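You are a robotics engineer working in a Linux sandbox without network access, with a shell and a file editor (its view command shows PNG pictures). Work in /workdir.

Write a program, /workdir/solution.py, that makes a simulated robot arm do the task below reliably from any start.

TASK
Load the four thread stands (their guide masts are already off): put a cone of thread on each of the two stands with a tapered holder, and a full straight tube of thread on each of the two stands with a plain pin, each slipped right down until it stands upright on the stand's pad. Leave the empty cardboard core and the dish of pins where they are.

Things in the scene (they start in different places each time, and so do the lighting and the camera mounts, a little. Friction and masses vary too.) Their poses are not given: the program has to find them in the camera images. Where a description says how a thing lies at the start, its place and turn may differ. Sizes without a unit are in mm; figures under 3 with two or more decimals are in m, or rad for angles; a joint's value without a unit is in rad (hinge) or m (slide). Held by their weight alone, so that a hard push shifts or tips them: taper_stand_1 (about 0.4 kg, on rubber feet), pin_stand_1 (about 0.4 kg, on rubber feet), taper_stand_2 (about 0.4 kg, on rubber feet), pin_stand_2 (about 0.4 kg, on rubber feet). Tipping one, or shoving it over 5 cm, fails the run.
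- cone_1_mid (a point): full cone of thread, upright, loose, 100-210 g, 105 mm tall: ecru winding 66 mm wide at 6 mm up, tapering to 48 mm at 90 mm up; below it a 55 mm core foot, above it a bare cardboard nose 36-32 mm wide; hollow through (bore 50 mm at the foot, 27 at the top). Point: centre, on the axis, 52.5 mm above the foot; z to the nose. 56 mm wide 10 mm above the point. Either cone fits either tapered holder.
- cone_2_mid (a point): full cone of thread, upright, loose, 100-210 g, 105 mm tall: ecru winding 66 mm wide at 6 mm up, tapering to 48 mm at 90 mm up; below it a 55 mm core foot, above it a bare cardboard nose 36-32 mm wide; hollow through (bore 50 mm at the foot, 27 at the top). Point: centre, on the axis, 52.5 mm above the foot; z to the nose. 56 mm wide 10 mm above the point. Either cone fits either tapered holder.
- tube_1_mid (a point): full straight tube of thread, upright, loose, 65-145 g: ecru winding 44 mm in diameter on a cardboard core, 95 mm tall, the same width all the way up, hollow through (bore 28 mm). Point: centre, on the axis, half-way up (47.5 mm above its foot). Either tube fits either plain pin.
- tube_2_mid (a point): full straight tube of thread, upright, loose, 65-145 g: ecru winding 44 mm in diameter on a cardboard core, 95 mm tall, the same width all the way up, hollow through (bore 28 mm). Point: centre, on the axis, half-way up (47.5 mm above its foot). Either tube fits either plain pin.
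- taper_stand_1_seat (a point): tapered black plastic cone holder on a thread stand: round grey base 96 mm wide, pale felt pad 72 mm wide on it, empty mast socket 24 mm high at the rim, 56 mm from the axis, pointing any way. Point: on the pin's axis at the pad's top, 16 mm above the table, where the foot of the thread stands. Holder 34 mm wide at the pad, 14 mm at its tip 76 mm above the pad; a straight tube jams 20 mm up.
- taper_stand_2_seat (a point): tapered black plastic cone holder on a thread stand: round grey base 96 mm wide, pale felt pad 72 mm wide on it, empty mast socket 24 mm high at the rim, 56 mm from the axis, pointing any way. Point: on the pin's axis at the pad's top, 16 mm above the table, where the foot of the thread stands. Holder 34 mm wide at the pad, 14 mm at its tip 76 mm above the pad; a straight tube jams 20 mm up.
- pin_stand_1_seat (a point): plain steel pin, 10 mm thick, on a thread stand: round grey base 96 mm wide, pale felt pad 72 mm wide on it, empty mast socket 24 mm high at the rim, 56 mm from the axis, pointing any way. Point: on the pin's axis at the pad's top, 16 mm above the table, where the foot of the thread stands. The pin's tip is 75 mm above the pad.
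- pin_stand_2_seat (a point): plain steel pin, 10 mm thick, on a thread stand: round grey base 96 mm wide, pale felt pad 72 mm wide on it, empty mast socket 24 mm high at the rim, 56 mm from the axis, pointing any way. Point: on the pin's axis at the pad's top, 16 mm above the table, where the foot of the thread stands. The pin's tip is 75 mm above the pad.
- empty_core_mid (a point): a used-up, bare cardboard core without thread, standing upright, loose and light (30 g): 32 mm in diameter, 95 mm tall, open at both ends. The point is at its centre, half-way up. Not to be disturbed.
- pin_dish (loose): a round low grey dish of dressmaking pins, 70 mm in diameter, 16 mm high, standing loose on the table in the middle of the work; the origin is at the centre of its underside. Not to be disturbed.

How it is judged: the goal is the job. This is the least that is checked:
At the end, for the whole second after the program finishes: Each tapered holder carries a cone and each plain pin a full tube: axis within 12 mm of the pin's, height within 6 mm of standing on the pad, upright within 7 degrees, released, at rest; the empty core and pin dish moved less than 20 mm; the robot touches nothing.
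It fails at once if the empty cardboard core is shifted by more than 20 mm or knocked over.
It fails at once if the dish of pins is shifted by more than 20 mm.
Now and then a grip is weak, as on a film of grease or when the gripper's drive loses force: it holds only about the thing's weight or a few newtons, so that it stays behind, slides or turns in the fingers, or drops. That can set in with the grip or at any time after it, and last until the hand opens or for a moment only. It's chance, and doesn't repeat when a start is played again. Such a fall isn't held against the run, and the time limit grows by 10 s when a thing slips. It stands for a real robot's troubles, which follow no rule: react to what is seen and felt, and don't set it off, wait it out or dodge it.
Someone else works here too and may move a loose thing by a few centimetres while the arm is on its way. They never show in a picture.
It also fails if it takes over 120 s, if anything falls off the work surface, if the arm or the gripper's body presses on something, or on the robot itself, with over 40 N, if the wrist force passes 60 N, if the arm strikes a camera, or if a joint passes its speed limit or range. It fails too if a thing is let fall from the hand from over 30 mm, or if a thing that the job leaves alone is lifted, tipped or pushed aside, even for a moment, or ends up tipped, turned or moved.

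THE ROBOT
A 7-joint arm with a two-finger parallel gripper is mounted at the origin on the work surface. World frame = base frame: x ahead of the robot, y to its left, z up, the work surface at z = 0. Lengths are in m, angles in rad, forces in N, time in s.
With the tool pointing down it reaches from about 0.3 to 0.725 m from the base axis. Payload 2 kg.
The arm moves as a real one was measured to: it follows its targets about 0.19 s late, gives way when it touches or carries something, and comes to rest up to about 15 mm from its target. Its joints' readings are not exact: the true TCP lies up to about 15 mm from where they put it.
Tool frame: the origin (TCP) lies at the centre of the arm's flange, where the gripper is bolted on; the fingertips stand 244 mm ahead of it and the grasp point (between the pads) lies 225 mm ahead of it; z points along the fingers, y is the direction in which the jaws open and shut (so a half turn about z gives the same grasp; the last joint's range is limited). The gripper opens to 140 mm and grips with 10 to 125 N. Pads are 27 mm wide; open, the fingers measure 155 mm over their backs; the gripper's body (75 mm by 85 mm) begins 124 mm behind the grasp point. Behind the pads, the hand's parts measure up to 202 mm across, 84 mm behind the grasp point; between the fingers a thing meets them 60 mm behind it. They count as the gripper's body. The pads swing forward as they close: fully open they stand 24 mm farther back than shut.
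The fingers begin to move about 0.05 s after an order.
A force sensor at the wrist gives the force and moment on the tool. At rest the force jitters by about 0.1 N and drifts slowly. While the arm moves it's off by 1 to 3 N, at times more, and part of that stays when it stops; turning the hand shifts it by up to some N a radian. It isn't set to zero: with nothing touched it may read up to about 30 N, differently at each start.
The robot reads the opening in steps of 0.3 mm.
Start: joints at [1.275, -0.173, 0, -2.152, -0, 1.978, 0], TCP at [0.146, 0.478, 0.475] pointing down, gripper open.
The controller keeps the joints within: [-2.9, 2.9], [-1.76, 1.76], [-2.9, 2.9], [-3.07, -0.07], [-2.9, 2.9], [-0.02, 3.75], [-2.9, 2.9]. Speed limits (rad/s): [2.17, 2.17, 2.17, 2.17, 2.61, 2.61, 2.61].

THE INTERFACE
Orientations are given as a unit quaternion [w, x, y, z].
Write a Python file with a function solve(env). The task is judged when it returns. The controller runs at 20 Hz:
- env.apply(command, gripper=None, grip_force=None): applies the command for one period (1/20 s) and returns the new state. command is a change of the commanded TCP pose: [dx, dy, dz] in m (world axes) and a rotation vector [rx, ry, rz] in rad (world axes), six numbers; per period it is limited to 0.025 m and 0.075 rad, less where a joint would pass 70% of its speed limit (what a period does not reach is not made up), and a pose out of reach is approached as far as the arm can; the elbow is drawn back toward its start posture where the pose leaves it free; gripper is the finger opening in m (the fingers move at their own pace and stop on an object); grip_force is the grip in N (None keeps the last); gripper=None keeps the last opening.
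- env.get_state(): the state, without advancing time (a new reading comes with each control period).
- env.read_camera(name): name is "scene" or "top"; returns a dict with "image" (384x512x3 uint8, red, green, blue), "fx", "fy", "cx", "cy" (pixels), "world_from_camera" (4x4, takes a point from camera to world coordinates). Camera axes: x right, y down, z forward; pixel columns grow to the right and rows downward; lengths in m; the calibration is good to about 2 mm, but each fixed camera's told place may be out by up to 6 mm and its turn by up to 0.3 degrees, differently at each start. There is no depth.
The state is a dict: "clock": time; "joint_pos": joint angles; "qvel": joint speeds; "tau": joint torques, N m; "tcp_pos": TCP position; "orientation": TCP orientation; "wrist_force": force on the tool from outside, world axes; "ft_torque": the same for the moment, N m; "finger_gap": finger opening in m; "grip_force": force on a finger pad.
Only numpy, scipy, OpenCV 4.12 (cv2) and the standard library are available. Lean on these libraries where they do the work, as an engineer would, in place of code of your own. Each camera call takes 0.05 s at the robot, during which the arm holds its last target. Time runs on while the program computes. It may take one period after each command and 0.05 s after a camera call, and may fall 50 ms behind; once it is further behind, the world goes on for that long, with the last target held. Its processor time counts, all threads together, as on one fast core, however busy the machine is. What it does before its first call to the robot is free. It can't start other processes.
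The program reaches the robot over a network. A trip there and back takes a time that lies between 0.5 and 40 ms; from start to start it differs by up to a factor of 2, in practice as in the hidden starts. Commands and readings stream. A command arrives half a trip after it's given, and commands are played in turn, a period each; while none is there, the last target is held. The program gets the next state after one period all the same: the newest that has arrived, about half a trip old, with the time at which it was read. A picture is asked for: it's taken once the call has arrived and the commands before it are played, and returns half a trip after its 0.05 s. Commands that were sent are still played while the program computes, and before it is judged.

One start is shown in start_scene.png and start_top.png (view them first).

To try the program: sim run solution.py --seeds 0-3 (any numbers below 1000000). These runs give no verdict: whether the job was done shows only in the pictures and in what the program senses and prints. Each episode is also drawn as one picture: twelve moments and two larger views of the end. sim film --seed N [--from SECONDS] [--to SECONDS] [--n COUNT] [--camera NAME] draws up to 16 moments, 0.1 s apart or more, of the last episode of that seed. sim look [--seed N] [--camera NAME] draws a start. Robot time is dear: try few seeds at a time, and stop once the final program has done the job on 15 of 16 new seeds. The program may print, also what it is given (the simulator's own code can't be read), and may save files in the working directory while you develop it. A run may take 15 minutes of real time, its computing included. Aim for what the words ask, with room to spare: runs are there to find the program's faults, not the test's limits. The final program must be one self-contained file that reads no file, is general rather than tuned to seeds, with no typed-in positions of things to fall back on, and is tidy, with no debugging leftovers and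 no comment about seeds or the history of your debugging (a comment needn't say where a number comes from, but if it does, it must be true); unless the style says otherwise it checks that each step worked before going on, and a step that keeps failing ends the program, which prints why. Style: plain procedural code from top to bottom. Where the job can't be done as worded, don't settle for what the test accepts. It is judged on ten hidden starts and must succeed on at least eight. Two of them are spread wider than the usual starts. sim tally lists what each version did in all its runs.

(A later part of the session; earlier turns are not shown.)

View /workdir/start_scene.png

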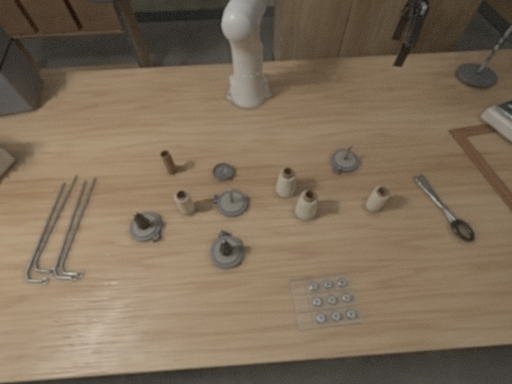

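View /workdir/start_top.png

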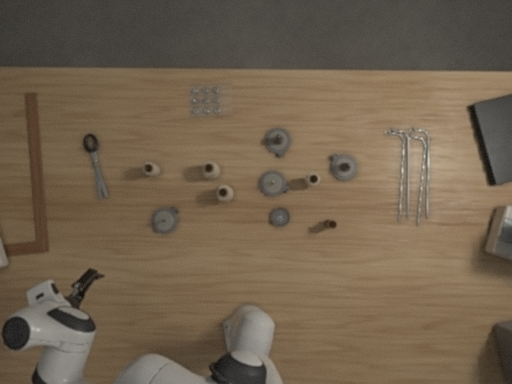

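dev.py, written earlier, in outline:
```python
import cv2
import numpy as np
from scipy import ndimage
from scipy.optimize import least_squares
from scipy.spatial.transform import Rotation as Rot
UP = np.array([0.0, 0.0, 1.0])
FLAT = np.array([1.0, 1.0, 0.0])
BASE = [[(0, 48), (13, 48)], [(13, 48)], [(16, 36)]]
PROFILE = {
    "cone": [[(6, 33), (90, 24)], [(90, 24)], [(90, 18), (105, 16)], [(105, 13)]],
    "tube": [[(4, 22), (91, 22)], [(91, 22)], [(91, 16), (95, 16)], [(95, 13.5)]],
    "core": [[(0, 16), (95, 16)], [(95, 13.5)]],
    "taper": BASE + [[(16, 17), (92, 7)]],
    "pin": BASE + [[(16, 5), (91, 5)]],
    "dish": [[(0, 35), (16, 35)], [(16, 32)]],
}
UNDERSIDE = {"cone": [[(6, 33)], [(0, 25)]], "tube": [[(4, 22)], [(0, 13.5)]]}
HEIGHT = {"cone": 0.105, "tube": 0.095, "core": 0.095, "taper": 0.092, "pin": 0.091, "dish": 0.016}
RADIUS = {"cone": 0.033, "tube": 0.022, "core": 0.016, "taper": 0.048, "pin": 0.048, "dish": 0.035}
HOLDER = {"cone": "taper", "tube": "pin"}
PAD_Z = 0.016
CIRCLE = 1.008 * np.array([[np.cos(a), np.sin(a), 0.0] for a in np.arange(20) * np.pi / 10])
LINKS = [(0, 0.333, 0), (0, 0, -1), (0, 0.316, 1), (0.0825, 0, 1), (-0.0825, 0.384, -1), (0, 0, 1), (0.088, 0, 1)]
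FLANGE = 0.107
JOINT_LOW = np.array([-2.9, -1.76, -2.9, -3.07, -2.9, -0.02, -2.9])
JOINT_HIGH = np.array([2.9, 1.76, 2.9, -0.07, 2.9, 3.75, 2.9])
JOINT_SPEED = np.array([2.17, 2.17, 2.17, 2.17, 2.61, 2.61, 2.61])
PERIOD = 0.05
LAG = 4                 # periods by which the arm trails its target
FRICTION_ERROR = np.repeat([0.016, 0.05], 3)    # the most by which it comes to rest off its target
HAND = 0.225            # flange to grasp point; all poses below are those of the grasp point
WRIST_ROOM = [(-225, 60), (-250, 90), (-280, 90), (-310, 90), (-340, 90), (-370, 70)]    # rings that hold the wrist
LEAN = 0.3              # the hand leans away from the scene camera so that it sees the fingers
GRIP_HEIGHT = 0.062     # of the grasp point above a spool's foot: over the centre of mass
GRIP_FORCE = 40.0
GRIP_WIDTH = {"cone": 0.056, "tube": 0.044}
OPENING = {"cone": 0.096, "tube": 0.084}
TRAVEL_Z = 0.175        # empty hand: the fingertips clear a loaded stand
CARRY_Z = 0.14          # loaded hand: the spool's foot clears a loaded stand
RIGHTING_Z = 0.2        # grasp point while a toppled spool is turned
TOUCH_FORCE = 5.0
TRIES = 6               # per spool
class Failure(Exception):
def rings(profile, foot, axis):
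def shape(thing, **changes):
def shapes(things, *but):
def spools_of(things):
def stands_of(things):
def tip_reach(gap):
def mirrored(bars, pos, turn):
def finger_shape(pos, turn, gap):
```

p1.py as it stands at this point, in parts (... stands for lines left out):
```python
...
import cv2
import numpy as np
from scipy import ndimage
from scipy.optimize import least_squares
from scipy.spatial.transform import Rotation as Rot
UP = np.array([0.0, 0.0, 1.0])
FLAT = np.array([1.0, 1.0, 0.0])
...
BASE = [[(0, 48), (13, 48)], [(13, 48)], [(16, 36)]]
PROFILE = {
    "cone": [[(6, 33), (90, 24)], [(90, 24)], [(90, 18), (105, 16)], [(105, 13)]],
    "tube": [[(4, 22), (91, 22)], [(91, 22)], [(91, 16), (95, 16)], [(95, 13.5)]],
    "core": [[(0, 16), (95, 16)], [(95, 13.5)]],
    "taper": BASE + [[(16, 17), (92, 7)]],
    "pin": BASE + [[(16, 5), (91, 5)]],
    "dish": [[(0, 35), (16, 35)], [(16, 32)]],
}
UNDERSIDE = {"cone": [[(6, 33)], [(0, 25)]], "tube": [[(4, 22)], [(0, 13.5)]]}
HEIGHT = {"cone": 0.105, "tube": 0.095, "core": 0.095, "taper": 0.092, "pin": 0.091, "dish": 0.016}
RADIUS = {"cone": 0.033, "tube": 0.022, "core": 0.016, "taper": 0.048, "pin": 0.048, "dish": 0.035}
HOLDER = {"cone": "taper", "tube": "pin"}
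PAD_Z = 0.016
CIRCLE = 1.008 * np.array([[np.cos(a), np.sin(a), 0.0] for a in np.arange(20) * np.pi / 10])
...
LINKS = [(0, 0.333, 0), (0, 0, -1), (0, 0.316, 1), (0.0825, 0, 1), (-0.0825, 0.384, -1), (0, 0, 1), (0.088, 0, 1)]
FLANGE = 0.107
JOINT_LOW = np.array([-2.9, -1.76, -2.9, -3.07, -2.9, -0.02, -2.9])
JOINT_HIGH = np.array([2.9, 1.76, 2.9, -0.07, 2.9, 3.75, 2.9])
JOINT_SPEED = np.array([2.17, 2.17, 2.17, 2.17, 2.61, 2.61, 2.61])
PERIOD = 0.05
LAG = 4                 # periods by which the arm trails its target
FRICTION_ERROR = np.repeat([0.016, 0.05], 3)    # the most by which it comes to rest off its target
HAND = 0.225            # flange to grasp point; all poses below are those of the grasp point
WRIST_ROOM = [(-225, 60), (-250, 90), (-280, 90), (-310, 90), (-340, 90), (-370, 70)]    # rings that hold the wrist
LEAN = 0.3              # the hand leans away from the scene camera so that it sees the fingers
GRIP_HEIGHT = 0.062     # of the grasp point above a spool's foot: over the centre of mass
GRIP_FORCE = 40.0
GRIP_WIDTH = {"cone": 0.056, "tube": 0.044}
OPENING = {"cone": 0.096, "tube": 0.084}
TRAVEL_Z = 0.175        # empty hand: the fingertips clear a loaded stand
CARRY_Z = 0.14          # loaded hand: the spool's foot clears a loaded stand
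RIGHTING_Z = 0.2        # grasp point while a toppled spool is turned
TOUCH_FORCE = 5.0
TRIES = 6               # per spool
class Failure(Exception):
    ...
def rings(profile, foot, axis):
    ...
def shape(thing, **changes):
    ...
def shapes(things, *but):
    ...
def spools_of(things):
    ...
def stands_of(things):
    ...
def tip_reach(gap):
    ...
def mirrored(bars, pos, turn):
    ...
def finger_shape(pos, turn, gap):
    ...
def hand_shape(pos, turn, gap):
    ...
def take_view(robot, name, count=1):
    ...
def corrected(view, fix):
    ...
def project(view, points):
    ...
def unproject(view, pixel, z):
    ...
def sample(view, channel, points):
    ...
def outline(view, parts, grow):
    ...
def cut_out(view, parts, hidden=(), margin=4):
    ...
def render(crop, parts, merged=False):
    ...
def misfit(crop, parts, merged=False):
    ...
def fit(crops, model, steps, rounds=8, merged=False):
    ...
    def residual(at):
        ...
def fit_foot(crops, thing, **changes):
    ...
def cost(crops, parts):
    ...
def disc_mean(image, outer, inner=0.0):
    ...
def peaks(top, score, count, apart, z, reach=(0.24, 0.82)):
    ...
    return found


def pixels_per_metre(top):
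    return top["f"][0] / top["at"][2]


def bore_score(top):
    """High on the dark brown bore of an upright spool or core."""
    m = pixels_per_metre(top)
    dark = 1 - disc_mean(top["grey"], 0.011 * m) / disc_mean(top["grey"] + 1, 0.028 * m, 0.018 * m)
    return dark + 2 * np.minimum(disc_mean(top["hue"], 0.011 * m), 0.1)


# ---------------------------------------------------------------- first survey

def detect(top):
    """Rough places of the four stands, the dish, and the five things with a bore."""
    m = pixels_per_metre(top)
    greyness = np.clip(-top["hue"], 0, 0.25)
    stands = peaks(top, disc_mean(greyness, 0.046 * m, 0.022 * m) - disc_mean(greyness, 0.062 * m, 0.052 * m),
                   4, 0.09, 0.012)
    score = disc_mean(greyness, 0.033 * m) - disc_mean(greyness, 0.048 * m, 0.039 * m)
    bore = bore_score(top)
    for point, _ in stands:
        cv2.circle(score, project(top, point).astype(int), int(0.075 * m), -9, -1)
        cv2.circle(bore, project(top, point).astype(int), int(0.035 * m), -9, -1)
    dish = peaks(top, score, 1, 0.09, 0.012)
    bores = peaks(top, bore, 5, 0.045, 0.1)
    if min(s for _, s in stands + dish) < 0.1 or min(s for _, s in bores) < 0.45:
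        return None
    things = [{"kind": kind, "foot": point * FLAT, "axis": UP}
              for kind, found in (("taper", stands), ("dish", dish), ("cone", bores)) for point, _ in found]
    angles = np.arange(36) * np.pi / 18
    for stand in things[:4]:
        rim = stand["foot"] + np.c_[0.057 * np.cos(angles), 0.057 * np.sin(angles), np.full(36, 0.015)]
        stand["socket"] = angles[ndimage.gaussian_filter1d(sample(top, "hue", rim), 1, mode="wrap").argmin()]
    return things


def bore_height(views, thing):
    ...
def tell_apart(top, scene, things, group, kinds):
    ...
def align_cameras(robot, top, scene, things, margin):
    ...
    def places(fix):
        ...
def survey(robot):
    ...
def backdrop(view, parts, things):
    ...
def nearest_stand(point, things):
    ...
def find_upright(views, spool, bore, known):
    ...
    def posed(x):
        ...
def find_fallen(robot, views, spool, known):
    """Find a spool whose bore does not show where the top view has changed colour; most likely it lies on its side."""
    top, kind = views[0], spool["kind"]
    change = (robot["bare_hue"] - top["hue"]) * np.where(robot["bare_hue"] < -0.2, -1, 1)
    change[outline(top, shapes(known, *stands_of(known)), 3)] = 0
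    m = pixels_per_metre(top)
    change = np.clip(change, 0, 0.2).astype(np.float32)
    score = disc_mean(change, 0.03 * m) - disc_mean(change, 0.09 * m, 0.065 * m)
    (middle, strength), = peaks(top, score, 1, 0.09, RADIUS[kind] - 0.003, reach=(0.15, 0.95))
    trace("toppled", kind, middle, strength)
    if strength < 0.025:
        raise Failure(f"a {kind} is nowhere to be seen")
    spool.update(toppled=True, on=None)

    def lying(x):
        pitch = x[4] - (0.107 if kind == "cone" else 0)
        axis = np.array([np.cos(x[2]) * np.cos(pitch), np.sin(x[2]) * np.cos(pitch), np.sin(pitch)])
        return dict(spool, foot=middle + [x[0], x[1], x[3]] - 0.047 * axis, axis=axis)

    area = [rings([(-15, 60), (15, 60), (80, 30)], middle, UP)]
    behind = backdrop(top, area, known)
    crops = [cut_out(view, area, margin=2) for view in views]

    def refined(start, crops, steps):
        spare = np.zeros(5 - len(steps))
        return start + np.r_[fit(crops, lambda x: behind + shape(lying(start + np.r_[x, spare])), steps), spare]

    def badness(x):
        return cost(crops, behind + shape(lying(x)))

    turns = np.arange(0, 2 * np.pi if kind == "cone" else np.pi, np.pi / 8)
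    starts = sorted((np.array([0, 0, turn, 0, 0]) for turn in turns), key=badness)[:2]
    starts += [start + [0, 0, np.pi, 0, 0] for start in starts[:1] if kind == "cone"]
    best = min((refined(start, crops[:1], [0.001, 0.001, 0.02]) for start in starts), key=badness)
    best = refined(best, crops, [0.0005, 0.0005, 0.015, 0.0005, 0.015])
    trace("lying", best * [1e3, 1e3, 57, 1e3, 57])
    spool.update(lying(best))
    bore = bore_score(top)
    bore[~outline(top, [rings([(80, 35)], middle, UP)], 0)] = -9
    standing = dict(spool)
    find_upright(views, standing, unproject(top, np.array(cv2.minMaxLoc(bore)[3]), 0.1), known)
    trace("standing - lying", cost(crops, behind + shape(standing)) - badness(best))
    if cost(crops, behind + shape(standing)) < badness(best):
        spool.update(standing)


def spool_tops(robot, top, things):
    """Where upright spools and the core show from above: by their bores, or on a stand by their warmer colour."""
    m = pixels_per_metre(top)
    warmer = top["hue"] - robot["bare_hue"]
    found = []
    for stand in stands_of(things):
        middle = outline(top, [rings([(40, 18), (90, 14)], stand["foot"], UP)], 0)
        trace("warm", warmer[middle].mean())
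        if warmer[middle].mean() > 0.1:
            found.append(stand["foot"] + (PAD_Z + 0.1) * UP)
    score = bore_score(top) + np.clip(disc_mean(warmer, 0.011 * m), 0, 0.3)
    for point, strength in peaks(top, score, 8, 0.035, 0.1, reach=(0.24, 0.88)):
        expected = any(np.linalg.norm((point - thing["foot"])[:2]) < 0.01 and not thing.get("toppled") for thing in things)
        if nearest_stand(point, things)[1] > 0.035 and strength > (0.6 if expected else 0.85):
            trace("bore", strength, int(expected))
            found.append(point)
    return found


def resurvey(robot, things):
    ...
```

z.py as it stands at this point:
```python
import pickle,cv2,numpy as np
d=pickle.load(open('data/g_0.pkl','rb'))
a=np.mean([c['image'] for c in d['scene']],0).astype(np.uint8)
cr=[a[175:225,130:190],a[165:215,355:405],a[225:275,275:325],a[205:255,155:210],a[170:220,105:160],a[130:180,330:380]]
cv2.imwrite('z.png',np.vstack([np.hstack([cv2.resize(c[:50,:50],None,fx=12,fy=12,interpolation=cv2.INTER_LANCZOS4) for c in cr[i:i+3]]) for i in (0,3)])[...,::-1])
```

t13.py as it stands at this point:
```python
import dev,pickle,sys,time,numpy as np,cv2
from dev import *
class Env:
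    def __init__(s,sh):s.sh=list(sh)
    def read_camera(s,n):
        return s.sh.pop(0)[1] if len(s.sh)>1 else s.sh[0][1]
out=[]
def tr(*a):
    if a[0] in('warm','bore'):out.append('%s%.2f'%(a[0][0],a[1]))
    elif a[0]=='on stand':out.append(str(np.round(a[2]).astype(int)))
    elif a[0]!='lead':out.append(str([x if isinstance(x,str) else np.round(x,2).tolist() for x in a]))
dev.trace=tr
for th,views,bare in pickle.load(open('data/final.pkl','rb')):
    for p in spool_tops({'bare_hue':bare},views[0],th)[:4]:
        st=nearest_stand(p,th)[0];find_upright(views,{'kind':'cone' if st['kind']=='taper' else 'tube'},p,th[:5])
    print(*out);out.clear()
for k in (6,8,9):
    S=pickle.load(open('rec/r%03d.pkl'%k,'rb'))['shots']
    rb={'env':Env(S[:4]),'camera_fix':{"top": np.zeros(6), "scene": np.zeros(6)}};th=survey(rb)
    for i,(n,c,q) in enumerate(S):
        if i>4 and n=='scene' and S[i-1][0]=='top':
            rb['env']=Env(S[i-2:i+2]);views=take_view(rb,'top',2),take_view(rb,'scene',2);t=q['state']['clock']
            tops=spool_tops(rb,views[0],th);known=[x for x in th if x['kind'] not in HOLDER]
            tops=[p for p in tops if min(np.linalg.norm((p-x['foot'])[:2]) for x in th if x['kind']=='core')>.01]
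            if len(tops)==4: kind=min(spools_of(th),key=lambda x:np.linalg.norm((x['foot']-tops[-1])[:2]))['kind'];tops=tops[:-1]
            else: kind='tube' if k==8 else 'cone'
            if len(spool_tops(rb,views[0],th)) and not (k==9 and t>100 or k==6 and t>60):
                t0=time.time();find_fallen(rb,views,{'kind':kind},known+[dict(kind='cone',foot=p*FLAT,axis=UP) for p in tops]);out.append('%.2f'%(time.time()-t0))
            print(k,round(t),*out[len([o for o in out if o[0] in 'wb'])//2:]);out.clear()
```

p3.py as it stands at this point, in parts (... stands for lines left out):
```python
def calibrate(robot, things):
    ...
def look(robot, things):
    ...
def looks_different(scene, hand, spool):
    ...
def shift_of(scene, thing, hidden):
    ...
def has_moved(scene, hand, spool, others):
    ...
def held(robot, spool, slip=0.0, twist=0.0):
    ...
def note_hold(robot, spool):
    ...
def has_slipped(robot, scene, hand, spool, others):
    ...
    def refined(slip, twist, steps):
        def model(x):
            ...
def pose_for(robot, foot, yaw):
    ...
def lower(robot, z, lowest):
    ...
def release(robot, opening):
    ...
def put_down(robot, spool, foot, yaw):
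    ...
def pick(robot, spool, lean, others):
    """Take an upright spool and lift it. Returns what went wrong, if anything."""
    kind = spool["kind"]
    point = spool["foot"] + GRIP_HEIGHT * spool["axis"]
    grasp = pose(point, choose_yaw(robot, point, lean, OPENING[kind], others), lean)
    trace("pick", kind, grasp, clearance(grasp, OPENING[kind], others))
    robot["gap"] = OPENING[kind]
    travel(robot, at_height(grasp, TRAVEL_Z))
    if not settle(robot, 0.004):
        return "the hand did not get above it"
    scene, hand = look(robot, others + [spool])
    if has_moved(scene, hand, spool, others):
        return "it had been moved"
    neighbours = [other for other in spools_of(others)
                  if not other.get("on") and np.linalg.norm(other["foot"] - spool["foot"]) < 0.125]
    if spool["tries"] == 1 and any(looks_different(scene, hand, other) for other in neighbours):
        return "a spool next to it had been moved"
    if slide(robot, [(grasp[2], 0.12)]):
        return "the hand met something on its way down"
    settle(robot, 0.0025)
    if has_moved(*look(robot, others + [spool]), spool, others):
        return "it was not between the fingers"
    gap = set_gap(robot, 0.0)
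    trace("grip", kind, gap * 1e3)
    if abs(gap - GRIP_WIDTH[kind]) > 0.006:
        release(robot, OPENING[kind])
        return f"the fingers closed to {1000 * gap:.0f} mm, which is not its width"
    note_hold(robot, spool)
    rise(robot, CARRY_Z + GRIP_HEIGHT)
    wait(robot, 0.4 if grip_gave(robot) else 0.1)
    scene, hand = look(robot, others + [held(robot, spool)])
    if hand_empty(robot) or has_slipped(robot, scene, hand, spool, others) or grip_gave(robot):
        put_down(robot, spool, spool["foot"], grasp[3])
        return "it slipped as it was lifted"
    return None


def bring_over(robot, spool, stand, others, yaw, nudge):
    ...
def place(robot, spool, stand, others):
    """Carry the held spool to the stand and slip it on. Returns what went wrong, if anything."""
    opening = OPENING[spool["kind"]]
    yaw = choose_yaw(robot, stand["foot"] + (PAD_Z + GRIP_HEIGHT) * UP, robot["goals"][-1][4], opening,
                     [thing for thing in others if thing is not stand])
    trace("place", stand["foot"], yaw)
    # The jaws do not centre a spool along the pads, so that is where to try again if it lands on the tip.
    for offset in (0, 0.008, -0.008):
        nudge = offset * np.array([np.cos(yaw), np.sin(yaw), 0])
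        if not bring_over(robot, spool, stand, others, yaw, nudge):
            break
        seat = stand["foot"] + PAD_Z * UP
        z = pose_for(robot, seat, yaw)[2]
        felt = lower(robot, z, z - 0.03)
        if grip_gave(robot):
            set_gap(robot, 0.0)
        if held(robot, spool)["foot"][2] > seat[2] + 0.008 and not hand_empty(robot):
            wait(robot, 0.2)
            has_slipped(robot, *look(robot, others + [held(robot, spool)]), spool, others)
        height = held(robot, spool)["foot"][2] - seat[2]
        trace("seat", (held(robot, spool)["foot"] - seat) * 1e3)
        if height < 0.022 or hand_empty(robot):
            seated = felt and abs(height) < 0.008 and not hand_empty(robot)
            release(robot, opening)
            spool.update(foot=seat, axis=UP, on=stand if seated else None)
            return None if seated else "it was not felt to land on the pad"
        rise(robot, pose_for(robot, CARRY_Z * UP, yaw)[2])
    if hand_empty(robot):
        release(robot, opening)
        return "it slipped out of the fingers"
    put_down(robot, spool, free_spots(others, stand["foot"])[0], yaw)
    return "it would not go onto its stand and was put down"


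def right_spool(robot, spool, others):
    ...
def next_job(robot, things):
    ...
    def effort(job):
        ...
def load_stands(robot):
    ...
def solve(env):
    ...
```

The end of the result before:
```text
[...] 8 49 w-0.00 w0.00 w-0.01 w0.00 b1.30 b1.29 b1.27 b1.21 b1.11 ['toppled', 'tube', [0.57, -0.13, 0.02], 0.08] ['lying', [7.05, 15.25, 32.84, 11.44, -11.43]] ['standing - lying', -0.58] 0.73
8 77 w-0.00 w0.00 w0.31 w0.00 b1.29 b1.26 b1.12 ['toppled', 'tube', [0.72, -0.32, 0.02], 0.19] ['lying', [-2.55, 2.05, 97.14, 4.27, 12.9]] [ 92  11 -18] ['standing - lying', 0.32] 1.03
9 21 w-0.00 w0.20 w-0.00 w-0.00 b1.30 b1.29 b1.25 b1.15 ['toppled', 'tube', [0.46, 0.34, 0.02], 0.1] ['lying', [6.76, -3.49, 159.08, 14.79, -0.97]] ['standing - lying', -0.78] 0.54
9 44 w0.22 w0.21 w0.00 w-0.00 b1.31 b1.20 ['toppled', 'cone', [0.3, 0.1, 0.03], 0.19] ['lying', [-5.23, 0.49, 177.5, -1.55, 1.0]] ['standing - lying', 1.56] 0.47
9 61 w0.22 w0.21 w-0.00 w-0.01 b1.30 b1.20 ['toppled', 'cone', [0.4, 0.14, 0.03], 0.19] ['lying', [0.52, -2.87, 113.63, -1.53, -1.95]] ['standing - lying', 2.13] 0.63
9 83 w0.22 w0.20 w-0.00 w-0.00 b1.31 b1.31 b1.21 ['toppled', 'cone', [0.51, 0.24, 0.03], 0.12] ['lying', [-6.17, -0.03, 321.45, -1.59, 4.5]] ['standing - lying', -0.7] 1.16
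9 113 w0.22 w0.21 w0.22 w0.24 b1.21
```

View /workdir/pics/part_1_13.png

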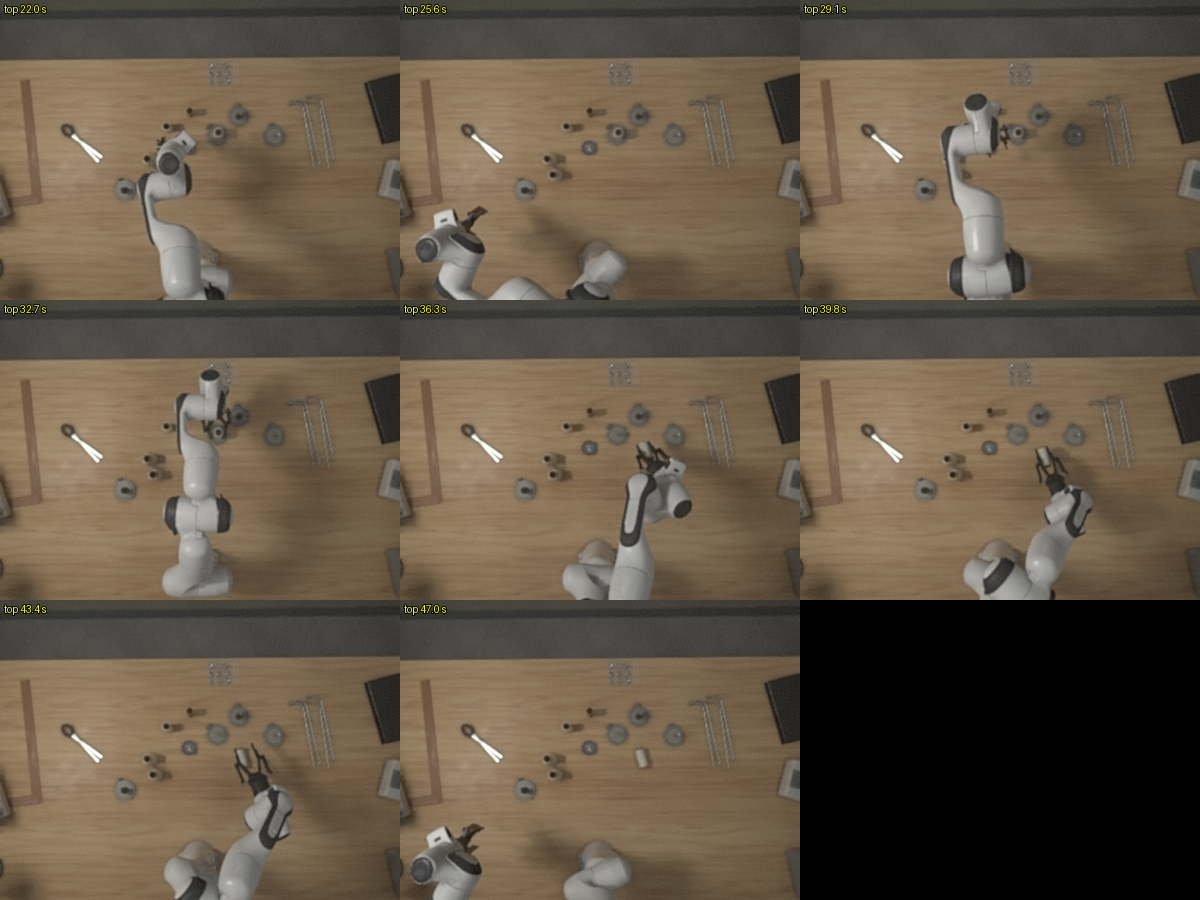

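```bash
cd /workdir; python3 - <<'E'
def rep(a,b):
    global s
    assert s.count(a)==1,(s.count(a),a)
    s=s.replace(a,b)
s=open('p1.py').read()
rep("warmer[middle].mean() > 0.1:","warmer[middle].mean() > 0.07:")
rep('''    change[outline(top, shapes(known, *stands_of(known)), 3)] = 0
''','''    ecru = (top["hue"] > -0.28) & (top["hue"] < -0.02)
    change[~ecru | outline(top, shapes(known, *stands_of(known)), 3)] = 0
''')
open('p1.py','w').write(s)
E
cat p1.py p2.py p3.py tail.py > dev.py; OMP_NUM_THREADS=1 python3 t13.py | tail -6
for s in $(seq 100 139); do p=$(sim look --seed $s --camera top | awk '{print $2}'); mv $p looks/top_$s.png; done
cat > t14.py <<'E'
import dev,pickle,glob,cv2,numpy as np
from dev import *
c=pickle.load(open('data/g_0.pkl','rb'));P=[]
pk=dev.peaks;log=[]
def peaks2(top,score,count,*a,**k):
    f=pk(top,score,count+1,*a,**k);log.append((f[-2][1],f[-1][1]));return f[:-1]
dev.peaks=peaks2;R=[]
for f in sorted(glob.glob('looks/top_*.png')):
    class E:
        def read_camera(s,n):return dict(c['top'][0],image=cv2.imread(f)[...,::-1])
    log.clear();th=detect(take_view({'env':E(),'camera_fix':{'top':np.zeros(6)}},'top'));R.append(np.ravel(log))
    if not th or any(a<1.5*b for a,b in log):print(f,np.round(log,2).tolist())
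    P+=[t['foot'] for t in th]
R=np.array(R);print(R.min(0).round(2),R.max(0).round(2));P=np.array(P);print(P.min(0),P.max(0),np.hypot(*P.T[:2]).min(),np.hypot(*P.T[:2]).max())
class E:
    def get_state(s):return c['state']
r=connect(E());r['eye']=c['scene'][0]['world_from_camera'][:3,3]
far=[dict(kind='core',foot=np.array([5,5,0.]),axis=UP)]
for rad in (.3,.33,.36,.4,.44,.55,.68,.72,.76):
    row=[]
    for az in np.linspace(-1.1,1.1,9):
        p=np.array([rad*np.cos(az),rad*np.sin(az),.062]);l=choose_lean(p);g=pose(p,choose_yaw(r,p,l,.09,far),l)
        mid=pose([.52*np.cos(az/2+.6),.52*np.sin(az/2+.6),.2],(g[3]+1.27)/2,l/2)
        q=rehearse(r,r['rest'],[r['home'],mid,at_height(g,.2),g]);row.append('  --  ' if q is None else '%5.2f '%min((q-JOINT_LOW).min(),(JOINT_HIGH-q).min()))
    print(rad,*row)
E
python3 t14.py
```

```text
8 77 w-0.00 w0.00 w0.31 w0.00 b1.29 b1.26 b1.12 ['toppled', 'tube', [0.32, -0.11, 0.02], 0.15] ['lying', [6.24, 8.24, 45.02, -0.13, -0.29]] ['standing - lying', 1.25] 0.54
9 21 w-0.00 w0.20 w-0.00 w-0.00 b1.30 b1.29 b1.25 b1.15 ['toppled', 'tube', [0.46, 0.34, 0.02], 0.1] ['lying', [6.76, -3.49, 159.08, 14.79, -0.97]] ['standing - lying', -0.78] 0.61
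9 44 w0.22 w0.21 w0.00 w-0.00 b1.31 b1.20 ['toppled', 'cone', [0.3, 0.1, 0.03], 0.09] ['lying', [1.44, -0.98, 177.14, 8.58, 1.23]] ['standing - lying', 0.98] 0.61
9 61 w0.22 w0.21 w-0.00 w-0.01 b1.30 b1.20 ['toppled', 'cone', [0.39, 0.16, 0.03], 0.08] ['lying', [2.88, -15.9, 113.31, -3.5, 7.62]] ['standing - lying', 1.68] 0.64
9 83 w0.22 w0.20 w-0.00 w-0.00 b1.31 b1.31 b1.21 ['toppled', 'cone', [0.51, 0.24, 0.03], 0.13] ['lying', [-6.17, -0.03, 321.45, -1.59, 4.5]] ['standing - lying', -0.7] 1.19
9 113 w0.22 w0.21 w0.22 w0.24 b1.21
looks/top_101.png [[0.19, 0.12], [0.19, 0.14], [0.8, 0.31]]
looks/top_104.png [[0.19, 0.12], [0.18, 0.13], [0.75, 0.37]]
looks/top_106.png [[0.2, 0.1], [0.18, 0.15], [0.79, 0.47]]
looks/top_108.png [[0.19, 0.12], [0.2, 0.14], [0.93, 0.5]]
looks/top_109.png [[0.16, 0.12], [0.21, 0.14], [0.7, 0.45]]
looks/top_11.png [[0.2, 0.11], [0.2, 0.13], [0.82, 0.42]]
looks/top_112.png [[0.19, 0.12], [0.19, 0.16], [0.82, 0.35]]
looks/top_114.png [[0.19, 0.13], [0.21, 0.14], [0.86, 0.52]]
looks/top_115.png [[0.19, 0.11], [0.19, 0.13], [0.85, 0.48]]
looks/top_117.png [[0.19, 0.12], [0.2, 0.14], [0.91, 0.46]]
looks/top_118.png [[0.2, 0.12], [0.19, 0.13], [0.68, 0.48]]
looks/top_12.png [[0.19, 0.11], [0.21, 0.14], [0.8, 0.49]]
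looks/top_125.png [[0.19, 0.11], [0.19, 0.14], [0.72, 0.45]]
looks/top_127.png [[0.18, 0.12], [0.18, 0.13], [0.76, 0.32]]
looks/top_128.png [[0.2, 0.11], [0.2, 0.14], [0.78, 0.42]]
looks/top_13.png [[0.19, 0.11], [0.19, 0.15], [0.71, 0.38]]
looks/top_130.png [[0.19, 0.12], [0.2, 0.15], [0.8, 0.54]]
looks/top_132.png [[0.2, 0.11], [0.21, 0.15], [0.82, 0.35]]
looks/top_133.png [[0.18, 0.09], [0.18, 0.14], [0.78, 0.36]]
looks/top_138.png [[0.19, 0.1], [0.2, 0.14], [0.66, 0.32]]
looks/top_2.png [[0.19, 0.11], [0.2, 0.15], [0.85, 0.53]]
looks/top_8.png [[0.19, 0.12], [0.19, 0.14], [0.81, 0.37]]
looks/top_9.png [[0.19, 0.12], [0.21, 0.15], [0.73, 0.42]]
[0.16 0.09 0.18 0.11 0.58 0.25] [0.2  0.13 0.23 0.16 0.93 0.54]
[ 0.2920252  -0.47542091  0.        ] [0.72385955 0.49489153 0.        ] 0.3690582289230713 0.7476454914974725
0.3  0.14   0.12    --     --     --     --     --     --     --  
0.33  0.23   0.21   0.19   0.17   0.16   0.15   0.15   0.15   0.15 
0.36  0.29   0.25   0.21   0.18   0.16   0.17   0.18   0.20   0.22 
0.4  0.40   0.31   0.23   0.18   0.15   0.18   0.22   0.28   0.35 
0.44  0.52   0.41   0.30   0.23   0.19   0.25   0.31   0.41   0.50 
0.55  0.93   0.81   0.68    --    0.52   0.58   0.70   0.81   0.88 
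0.68  0.74   0.82   1.16   1.14   1.00   1.10   1.21   1.22   1.02 
0.72  0.79    --    1.08   1.14   1.10   1.18   1.17   1.16   1.19 
0.76  0.75   1.00   1.04   1.10   1.13   1.13   1.12   1.12   1.09
```

```bash
cd /workdir; cat > t15.py <<'E'
import dev,pickle,glob,cv2,numpy as np
from dev import *
c=pickle.load(open('data/g_0.pkl','rb'));res={}
for f in sorted(glob.glob('looks/top_*.png')):
    class E:
        def read_camera(s,n):return dict(c['top'][0],image=cv2.imread(f)[...,::-1])
    top=take_view({'env':E(),'camera_fix':{'top':np.zeros(6)}},'top');th=detect(top);m=pixels_per_metre(top)
    g=np.clip(-top['hue'],0,.25);D=lambda im,a,b=0:disc_mean(im,a*m,b*m)
    def ev(name,score,true,z,ap):
        p=peaks(top,score,len(true)+1,ap,z);ok=all(min(np.linalg.norm((q-t['foot'])[:2]) for t in true)<.012 for q,_ in p[:-1])
        res.setdefault(name,[]).append((p[-2][1],p[-1][1],ok,*p[-1][0][:2]))
    ev('s0',D(g,.046,.022)-D(g,.062,.052),th[:4],.012,.09)
    ev('s1',np.minimum(D(g,.045,.037),D(g,.036,.022))-D(g,.064,.054),th[:4],.012,.09)
    ev('s2',np.minimum(D(g,.045,.037),D(g,.036,.022))-1.5*D(g,.064,.054),th[:4],.012,.09)
    g2=np.where(outline(top,shapes(th[:4]),2),0,g).astype(np.float32)
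    ev('d1',D(g2,.033)-D(g2,.048,.039),th[4:5],.012,.09)
    ev('d2',D(g2,.033)-2*D(g2,.05,.042),th[4:5],.012,.09)
    ev('d3',D(g2,.033)-3*D(g2,.05,.042),th[4:5],.012,.09)
    b=bore_score(top);mk=outline(top,[rings([(12,35)],t['foot'],UP) for t in th[:4]],0)
    ev('b0',np.where(mk,-9,b),th[5:],.1,.045)
    r=np.hypot(*np.mgrid[-8:9,-8:9]);K=(np.abs(r-.02*m)<.6).astype(np.uint8)
    low=1-D(top['grey'],.009)/(cv2.erode(cv2.blur(top['grey'],(3,3)),K)+1)
    ev('b1',np.where(mk,-9,b+low),th[5:],.1,.045)
    ev('b2',np.where(mk,-9,b+.5*low),th[5:],.1,.045)
for k,v in res.items():
    v=np.array(v);i=(v[:,0]-v[:,1]).argmin();print(k,'min true %.2f max false %.2f worst gap %.2f ok %d'%(v[:,0].min(),v[:,1].max(),(v[:,0]-v[:,1]).min(),v[:,2].sum()),v[i].round(2))
for k in (10,11,12):
    q=np.array([t['state']['joint_pos'] for t in pickle.load(open('rec/r%03d.pkl'%k,'rb'))['ticks']]);print(q.min(0).round(2),q.max(0).round(2))
E
python3 t15.py
```

```text
s0 min true 0.16 max false 0.13 worst gap 0.05 ok 52 [0.16 0.12 1.   0.5  0.12]
s1 min true 0.18 max false 0.09 worst gap 0.10 ok 52 [0.18 0.08 1.   0.49 0.11]
s2 min true 0.15 max false 0.09 worst gap 0.07 ok 52 [0.15 0.08 1.   0.49 0.12]
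d1 min true 0.18 max false 0.16 worst gap 0.03 ok 52 [ 0.19  0.16  1.    0.37 -0.32]
d2 min true 0.16 max false 0.16 worst gap 0.01 ok 52 [ 0.17  0.16  1.    0.37 -0.32]
d3 min true 0.12 max false 0.15 worst gap 0.02 ok 51 [ 0.16  0.14  0.    0.57 -0.02]
b0 min true 0.58 max false 0.54 worst gap 0.21 ok 52 [0.68 0.48 1.   0.32 0.26]
b1 min true 0.92 max false 0.65 worst gap 0.51 ok 52 [1.08 0.57 1.   0.46 0.29]
b2 min true 0.75 max false 0.58 worst gap 0.38 ok 52 [0.75 0.37 1.   0.65 0.44]
[-0.76 -0.36 -0.52 -2.66 -0.61  1.98 -1.67] [ 1.27  0.42  0.64 -1.81  0.51  2.86  1.56]
[-0.99 -0.65 -0.57 -2.8  -0.55  1.98 -1.65] [ 1.27  0.51  0.75 -1.6   0.51  2.92  1.67]
[-0.68 -0.54 -0.5  -2.8  -0.73  1.98 -1.56] [ 1.27  0.41  0.47 -1.86  0.54  2.95  1.71]
```

```bash
cd /workdir; python3 - <<'E'
def rep(a,b):
    global s
    assert s.count(a)==1,(s.count(a),a)
    s=s.replace(a,b)
s=open('p1.py').read()
a=s.index("def bore_score");b=s.index("# ---------------------------------------------------------------- first survey")
s=s[:a]+'''def bore_score(top):
    """About 1 on the bore of an upright spool or core: brown, and darker than everything around it."""
    m = pixels_per_metre(top)
    grey = top["grey"] + 1
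    ring = (np.abs(np.hypot(*np.mgrid[-9:10, -9:10]) - 0.02 * m) < 0.6).astype(np.uint8)
    return (2 - disc_mean(grey, 0.011 * m) / disc_mean(grey, 0.028 * m, 0.018 * m)
            - disc_mean(grey, 0.009 * m) / cv2.erode(cv2.blur(grey, (3, 3)), ring)
            + 2 * np.minimum(disc_mean(top["hue"], 0.011 * m), 0.1))


'''+s[b:]
a=s.index("    stands = peaks(top, disc_mean");b=s.index("        return None")
s=s[:a]+'''
    def away_from(found, radius):
        return ~outline(top, [rings([(0, radius)], point, UP) for point, _ in found], 0)

    base = np.minimum(disc_mean(greyness, 0.045 * m, 0.037 * m), disc_mean(greyness, 0.036 * m, 0.022 * m))
    stands = peaks(top, base - disc_mean(greyness, 0.064 * m, 0.054 * m), 4, 0.09, 0.012)
    bores = peaks(top, bore_score(top) * away_from(stands, 35), 5, 0.045, 0.1)
    round_and_grey = disc_mean(greyness, 0.033 * m) - disc_mean(greyness, 0.048 * m, 0.039 * m)
    dish = peaks(top, round_and_grey * away_from(stands, 70) * away_from(bores, 40), 1, 0.09, 0.012)
    if min(s for _, s in stands + dish) < 0.1 or min(s for _, s in bores) < 0.6:
'''+s[b:]
rep('''    m = pixels_per_metre(top)
    warmer =''','''    warmer =''')
rep('''    score = bore_score(top) + np.clip(disc_mean(warmer, 0.011 * m), 0, 0.3)
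    for point, strength in peaks(top, score, 8,''','''    for point, strength in peaks(top, bore_score(top), 8,''')
rep("(0.6 if expected else 0.85)","(0.6 if expected else 0.9)")
rep('''    ecru = (top["hue"] > -0.28) & (top["hue"] < -0.02)
    change[~ecru | outline''','''    change[(top["hue"] > -0.02) | outline''')
open('p1.py','w').write(s)
E
cat p1.py p2.py p3.py tail.py > dev.py; export OMP_NUM_THREADS=1; python3 t14.py | head -8; sed 's/0.6 if expected else 0.9/0.5/' dev.py > dev2.py; sed 's/import dev,/import dev2 as dev,/; s/from dev /from dev2 /' t13.py > t13b.py; python3 t13b.py | cut -c1-110; python3 t13.py | tail -6
```

```text
looks/top_101.png [[0.2, 0.08], [1.38, 0.32], [0.19, 0.14]]
looks/top_104.png [[0.2, 0.08], [1.26, 0.38], [0.18, 0.13]]
looks/top_106.png [[0.21, 0.08], [1.31, 0.52], [0.18, 0.15]]
looks/top_108.png [[0.2, 0.08], [1.56, 0.63], [0.2, 0.14]]
looks/top_109.png [[0.18, 0.08], [1.13, 0.53], [0.21, 0.14]]
looks/top_11.png [[0.21, 0.08], [1.33, 0.45], [0.2, 0.13]]
looks/top_112.png [[0.21, 0.08], [1.26, 0.34], [0.19, 0.13]]
looks/top_115.png [[0.2, 0.08], [1.33, 0.48], [0.19, 0.13]]
w0.16 w0.17 w0.16 w0.16 b1.00 [3 3 2] [ 1 -1  0] [7 3 1] [-3 -1 -4]
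w0.25 w0.15 w0.24 w0.23 b1.36 [1 0 0] [4 1 4] [ 3  2 -1] [ 1 -1 -2]
w0.21 w0.22 w0.23 w0.20 b1.43 [ 0  0 -3] [2 2 0] [ 2 -1 -2] [2 0 3]
w0.22 w0.21 w0.22 w0.24 b1.47 [ 0 -1 -5] [-6  6 -6] [ 3  1 -3] [ 4  2 -1]
w0.15 w0.21 w0.18 w0.16 b1.00 [3 1 3] [ 2 -2  1] [-1  0 -1] [ 0  0 -1]
w0.23 w0.20 w0.29 w0.22 b1.34 [ 3  0 -1] [ 3  1 -1] [0 0 1] [ 3 -2  2]
w0.17 w0.21 w0.29 w0.32 b1.48 [-1  0 -8] [2 3 0] [-1  0  1] [ 8 -6  5]
6 14 w0.00 w0.00 w-0.00 w-0.00 b1.75 b1.68 b1.56 b1.45 b1.36 ['toppled', 'cone', [0.5, -0.19, 0.03], 0.12] ['l
6 71 w0.15 w0.24 w0.25 w0.23 b1.36
8 77 w-0.00 w0.00 w0.31 w0.00 b1.74 b1.67 b1.38 ['toppled', 'tube', [0.72, -0.33, 0.02], 0.2] ['lying', [-2.61, 5.38, 95.82, 3.85, 11.43]] [ 72   8 -24] ['standing - lying', 0.21] 0.82
9 21 w-0.00 w0.20 w-0.00 w-0.00 b1.73 b1.68 b1.65 b1.40 ['toppled', 'tube', [0.46, 0.34, 0.02], 0.1] ['lying', [7.12, -3.77, 159.18, 15.27, -0.89]] ['standing - lying', -0.78] 0.44
9 44 w0.22 w0.21 w0.00 w-0.00 b1.76 b1.43 ['toppled', 'cone', [0.3, 0.1, 0.03], 0.19] ['lying', [-1.82, 0.49, 177.33, -0.99, 0.75]] ['standing - lying', 1.57] 0.34
9 61 w0.22 w0.21 w-0.00 w-0.01 b1.73 b1.46 ['toppled', 'cone', [0.4, 0.14, 0.03], 0.2] ['lying', [-3.09, 0.55, 113.54, -1.31, -1.89]] ['standing - lying', 1.87] 0.48
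9 83 w0.22 w0.20 w-0.00 w-0.00 b1.77 b1.75 b1.47 ['toppled', 'cone', [0.51, 0.24, 0.03], 0.13] ['lying', [-6.16, -0.03, 321.46, -1.55, 4.52]] ['standing - lying', -0.7] 0.93
9 113 w0.22 w0.21 w0.22 w0.24 b1.47
Traceback (most recent call last):
  File "/workdir/t13b.py", line 28, in <module>
    t0=time.time();find_fallen(rb,views,{'kind':kind},known+[dict(kind='cone',foot=p*FLAT,axis=UP) for p in tops]);out.append('%.2f'%(time.time()-t0))
                   ~~~~~~~~~~~^^^^^^^^^^^^^^^^^^^^^^^^^^^^^^^^^^^^^^^^^^^^^^^^^^^^^^^^^^^^^^^^^^^^^^^^^^^^^^^^^^^^
  File "/workdir/dev2.py", line 420, in find_fallen
    raise Failure(f"a {kind} is nowhere to be seen")
dev2.Failure: a tube is nowhere to be seen
```

```bash
cd /workdir; cat > t16.py <<'E'
import dev,pickle,glob,cv2,numpy as np
from dev import *
c=pickle.load(open('data/g_0.pkl','rb'))
pk=dev.peaks;log=[]
def peaks2(top,score,count,*a,**k):
    f=pk(top,score,count+1,*a,**k);log.append(f);return f[:-1]
dev.peaks=peaks2;R=[]
for f in sorted(glob.glob('looks/top_*.png')):
    class E:
        def read_camera(s,n):return dict(c['top'][0],image=cv2.imread(f)[...,::-1])
    log.clear();top=take_view({'env':E(),'camera_fix':{'top':np.zeros(6)}},'top');th=detect(top)
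    (a,sa),(b,sb)=log[-1];R.append([sa,sb,*b[:2],*[disc_mean(top[k],8)[tuple(project(top,p).astype(int)[::-1])] for k in('hue','grey') for p in(a,b)]])
R=np.array(R);np.set_printoptions(suppress=True);print(R[np.argsort(R[:,0]-R[:,1])][:10].round(2));print(R[:,4].max())
E
python3 t16.py
```

```text
[[  0.18   0.15   0.49   0.43  -0.37  -0.32  85.58 189.38]
 [  0.19   0.15   0.49   0.47  -0.32  -0.27  87.42 201.3 ]
 [  0.18   0.14   0.45   0.46  -0.29  -0.24  80.18 174.79]
 [  0.19   0.14   0.53   0.47  -0.3   -0.25  90.03 162.34]
 [  0.18   0.13   0.49   0.48  -0.34  -0.24  80.51  94.9 ]
 [  0.19   0.14   0.53   0.55  -0.38  -0.27  87.42  95.26]
 [  0.2    0.15   0.44   0.45  -0.34  -0.28  79.64 158.03]
 [  0.19   0.14   0.51   0.47  -0.35  -0.23  78.41  87.  ]
 [  0.21   0.15   0.45   0.5   -0.36  -0.3   78.91 186.51]
 [  0.18   0.13   0.46   0.52  -0.32  -0.21  82.32  79.13]]
-0.27233022451400757
```

```bash
cd /workdir; python3 - <<'E'
def rep(a,b):
    global s
    assert s.count(a)==1,(s.count(a),a)
    s=s.replace(a,b)
s=open('p1.py').read()
rep('''    round_and_grey = disc_mean(greyness, 0.033 * m) - disc''','''    disc = cv2.getStructuringElement(cv2.MORPH_ELLIPSE, (2 * round(0.022 * m) + 1,) * 2)
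    round_and_grey = cv2.erode(cv2.blur(greyness, (3, 3)), disc) - disc''')
rep("for _, s in stands + dish) < 0.1 ","for _, s in stands + dish) < 0.08 ")
open('p1.py','w').write(s)
E
cat p1.py p2.py p3.py tail.py > dev.py; export OMP_NUM_THREADS=1; python3 t16.py | head -4; python3 t14.py | head -3; python3 t9.py | cut -c 52- | tr '\n' ' '; sim run dev.py --seeds 13,109,138,118 | grep -v -E 'sight|contact|place|like 0\.[89]|like 1.0|warm|there'
```

```text
[[  0.19   0.11   0.49   0.43  -0.37  -0.32  85.67 189.38]
 [  0.21   0.12   0.48   0.46  -0.33  -0.27  87.21 197.8 ]
 [  0.21   0.09   0.5    0.47  -0.36  -0.22  78.08  87.22]
 [  0.2    0.07   0.46   0.51  -0.32  -0.2   82.32  79.4 ]
[0.18 0.06 0.9  0.23 0.19 0.03] [0.22 0.09 1.56 0.63 0.24 0.12]
[ 0.2920252  -0.47189167  0.        ] [0.72385955 0.49489153 0.        ] 0.3690582289230713 0.7476454914974725
0.3  0.14   0.12    --     --     --     --     --     --     --  
 [-0.8  -0.58  0.18  0.96]   [-1.15 -0.8   0.27  0.75]   [-0.55 -0.53  0.43  0.45]   [-1.1  -0.56  0.06  0.64]   [-0.94 -0.61  0.26  0.54]   [-0.62 -0.62  0.41  0.46]   [-1.01 -0.7   0.33  0.38]   [-0.72 -0.54  0.76  0.99]   [-0.7  -0.65  0.19  0.24]   [-0.8  -0.73  0.22  0.43]   [-0.76 -0.75  0.41  0.51]   [-0.82 -0.7   0.46  0.77]   [-0.8  -0.53 -0.02  1.  ]  seed 13: ran (75.97 s, 2.73 s of it while the program computed)
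  peaks (forces smoothed over 0.04 s; joint_speed as a share of its limit): {'wrist_N': 15.19, 'joint_speed': 0.67}; upsets: ['cone_1 was moved 32 mm at 3.1 s']
  printed:
    0.0 lead [-0.77, -0.65, 0.05, 0.08]
    0.0 lead [-0.45, -0.4, 0.26, 0.56]
    0.0 lead [-0.5, -0.41, 0.25, 0.59]
    8.0 touch 2.46
    8.0 pick tube [0.51, -0.19, 0.06, 0.27, 0.3] 0.03
    13.1 grip tube 43.92
    19.2 seat [1.23, -0.33, 1.12]
    19.8 pick cone [0.38, 0.2, 0.06, -0.2, 0.3] 0.03
    23.6 like 0.06 1.0
    Looking again for a cone: a spool next to it had been moved.
    26.0 bore 1.44 1
    26.0 bore 1.39 0
    26.0 bore 1.38 1
    26.0 bore 1.09 1
    26.0 on stand tube [0.2, -0.09, -0.0] [0.0, 0.0, 1.0]
    26.0 pick cone [0.39, 0.2, 0.06, -0.05, 0.3] 0.03
    31.7 grip cone 55.3
    38.1 seat [1.27, 0.28, 0.74]
    38.6 pick cone [0.46, 0.23, 0.06, -0.29, 0.3] 0.07
    43.6 grip cone 53.72
    48.9 hold 0 [-0.0, -0.05] [[2.96, 0.0], [11.65, 2.15]]
    52.5 seat [0.31, 0.34, 0.16]
    53.1 pick tube [0.61, 0.14, 0.06, -0.25, 0.3] 0.05
    58.9 grip tube 43.92
    68.5 seat [0.8, 0.3, 0.0]
    74.1 bore 1.1 1
    74.1 on stand tube [0.11, -0.24, -0.28] [0.0, 0.0, 1.0]
    74.1 on stand tube [1.34, 0.15, -1.37] [0.0, 0.0, 1.0]
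    74.1 on stand cone [2.31, 1.74, 2.06] [0.0, 0.0, 1.0]
    74.1 on stand cone [1.07, -1.03, 1.8] [0.0, 0.0, 1.0]
    All four stands are seen to be loaded after 74 s.
    saved rec/r015.pkl
seed 109: ran (66.82 s, 1.75 s of it while the program computed)
  peaks (forces smoothed over 0.04 s; joint_speed as a share of its limit): {'wrist_N': 8.28, 'joint_speed': 0.62}
  printed:
    0.0 lead [-0.73, -0.67, 0.01, 0.07]
    0.0 lead [-0.86, -0.38, -0.05, 0.51]
    0.0 lead [-0.79, -0.63, 0.08, 0.53]
    7.5 touch 3.52
    7.5 pick tube [0.53, 0.04, 0.06, -0.09, 0.3] 0.03
    12.4 grip tube 42.98
    19.1 seat [1.24, -0.41, -0.08]
    19.6 pick cone [0.48, -0.28, 0.06, 0.42, 0.3] 0.06
    26.0 grip cone 55.62
    32.7 seat [1.46, -0.04, 0.5]
    33.2 pick cone [0.66, 0.28, 0.06, -0.48, 0.3] 0.02
    39.0 grip cone 55.3
    46.6 seat [2.4, 0.54, -0.58]
    47.2 pick tube [0.39, -0.38, 0.06, 0.47, 0.3] 0.19
    52.1 grip tube 43.92
    60.6 seat [0.59, 0.58, 0.28]
    64.7 bore 1.15 1
    64.7 on stand tube [0.59, -0.73, -5.51] [0.0, 0.0, 1.0]
    64.7 on stand cone [2.55, 0.38, -0.47] [0.0, 0.0, 1.0]
    64.7 on stand cone [-0.64, -0.77, 1.94] [0.0, 0.0, 1.0]
    64.7 on stand tube [-1.12, -1.53, 0.55] [0.0, 0.0, 1.0]
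    All four stands are seen to be loaded after 65 s.
    saved rec/r013.pkl
seed 138: ran (69.63 s, 2.92 s of it while the program computed)
  peaks (forces smoothed over 0.04 s; joint_speed as a share of its limit): {'wrist_N': 11.87, 'joint_speed': 0.66}
  printed:
    0.0 lead [-0.85, -0.69, 0.09, 0.24]
    0.0 lead [-0.75, -0.59, 0.31, 1.11]
    0.0 lead [-0.8, -0.7, 0.28, 1.29]
    8.9 touch 2.21
    8.9 pick tube [0.67, 0.06, 0.06, -0.23, 0.3] 0.03
    14.2 grip tube 43.92
    18.1 hold 0 [0.01, 0.01] [[1.8, 0.0], [0.6, -0.42]]
    21.3 seat [0.72, 0.16, -0.78]
    21.9 pick cone [0.47, -0.2, 0.06, 0.24, 0.3] 0.03
    27.6 grip cone 54.98
    34.8 seat [0.4, -0.4, -0.01]
    35.4 pick cone [0.49, 0.01, 0.06, -0.04, 0.3] 0.05
    40.7 grip cone 55.62
    47.1 seat [1.3, 0.3, 0.73]
    47.7 pick tube [0.42, -0.31, 0.06, 0.39, 0.3] 0.07
    53.7 grip tube 43.92
    60.3 hold 0 [0.05, -0.02] [[13.55, 0.0], [11.99, 6.73]]
    63.6 seat [0.08, 0.05, 2.37]
    67.7 bore 1.05 1
    67.7 on stand tube [-0.86, 0.92, -1.59] [0.0, 0.0, 1.0]
    67.7 on stand cone [1.22, -0.2, 2.7] [0.0, 0.0, 1.0]
    67.7 on stand tube [3.81, 1.0, -2.86] [0.0, 0.0, 1.0]
    67.7 on stand cone [2.34, 1.53, 0.6] [0.0, 0.0, 1.0]
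    All four stands are seen to be loaded after 68 s.
    saved rec/r014.pkl
seed 118: ran (87.58 s, 2.52 s of it while the program computed)
  peaks (forces smoothed over 0.04 s; joint_speed as a share of its limit): {'wrist_N': 11.19, 'joint_speed': 0.63}; upsets: ['cone_1 was moved 15 mm at 3.3 s']
  printed:
    0.0 lead [-0.82, -0.73, 0.19, 0.24]
    0.0 lead [-0.7, -0.47, 0.21, 0.37]
    0.0 lead [-0.82, -0.68, 0.2, 0.38]
    8.0 touch 2.76
    8.0 pick cone [0.55, 0.13, 0.06, -0.15, 0.3] 0.03
    Looking again for a cone: it had been moved.
    14.0 bore 1.67 0
    14.0 bore 1.6 1
    14.0 bore 1.5 1
    14.0 bore 1.39 1
    14.0 bore 1.14 1
    14.0 pick tube [0.29, 0.35, 0.06, -0.34, 0.3] 0.17
    20.3 like 0.78 1.0
    20.7 grip tube 43.29
    22.1 hold 2 [0.02, -0.21] [[1.42, 0.0], [-0.05, -8.31]]
    Looking again for a tube: it slipped as it was lifted.
    30.8 bore 1.66 1
    30.8 bore 1.61 0
    30.8 bore 1.61 1
    30.8 bore 1.39 1
    30.8 bore 1.14 1
    30.8 pick tube [0.3, 0.34, 0.06, -0.34, 0.3] 0.16
    35.8 like 0.79 1.0
    36.2 grip tube 42.98
    37.6 hold 0 [0.01, -0.16] [[2.42, 0.0], [0.61, -11.71]]
    42.6 seat [0.85, 0.6, 0.88]
    43.2 pick cone [0.53, 0.14, 0.06, -0.15, 0.3] 0.03
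    47.4 like 0.72 1.0
    47.8 grip cone 55.3
    54.2 seat [1.39, 0.11, 0.65]
    54.8 pick cone [0.52, -0.1, 0.06, 0.12, 0.3] 0.03
    60.3 grip cone 54.35
    66.6 seat [1.9, 0.06, -0.24]
    67.2 pick tube [0.68, 0.04, 0.06, -0.1, 0.3] 0.06
    72.2 grip tube 44.24
    79.9 seat [0.54, 0.04, -0.78]
    85.5 bore 1.14 1
    85.5 on stand tube [3.92, 3.63, 0.87] [0.0, 0.0, 1.0]
    85.5 on stand cone [3.58, 2.4, 1.85] [0.0, 0.0, 1.0]
    85.5 on stand tube [-2.29, 1.36, -2.0] [0.0, 0.0, 1.0]
    85.5 on stand cone [0.36, 0.31, -0.33] [0.0, 0.0, 1.0]
    All four stands are seen to be loaded after 86 s.
    saved rec/r016.pkl
seed 13 drawn, picture: /workdir/pics/film_30_13.png
seed 109 drawn, picture: /workdir/pics/film_30_109.png
seed 118 drawn, picture: /workdir/pics/film_30_118.png
seed 138 drawn, picture: /workdir/pics/film_30_138.png
4 run
```

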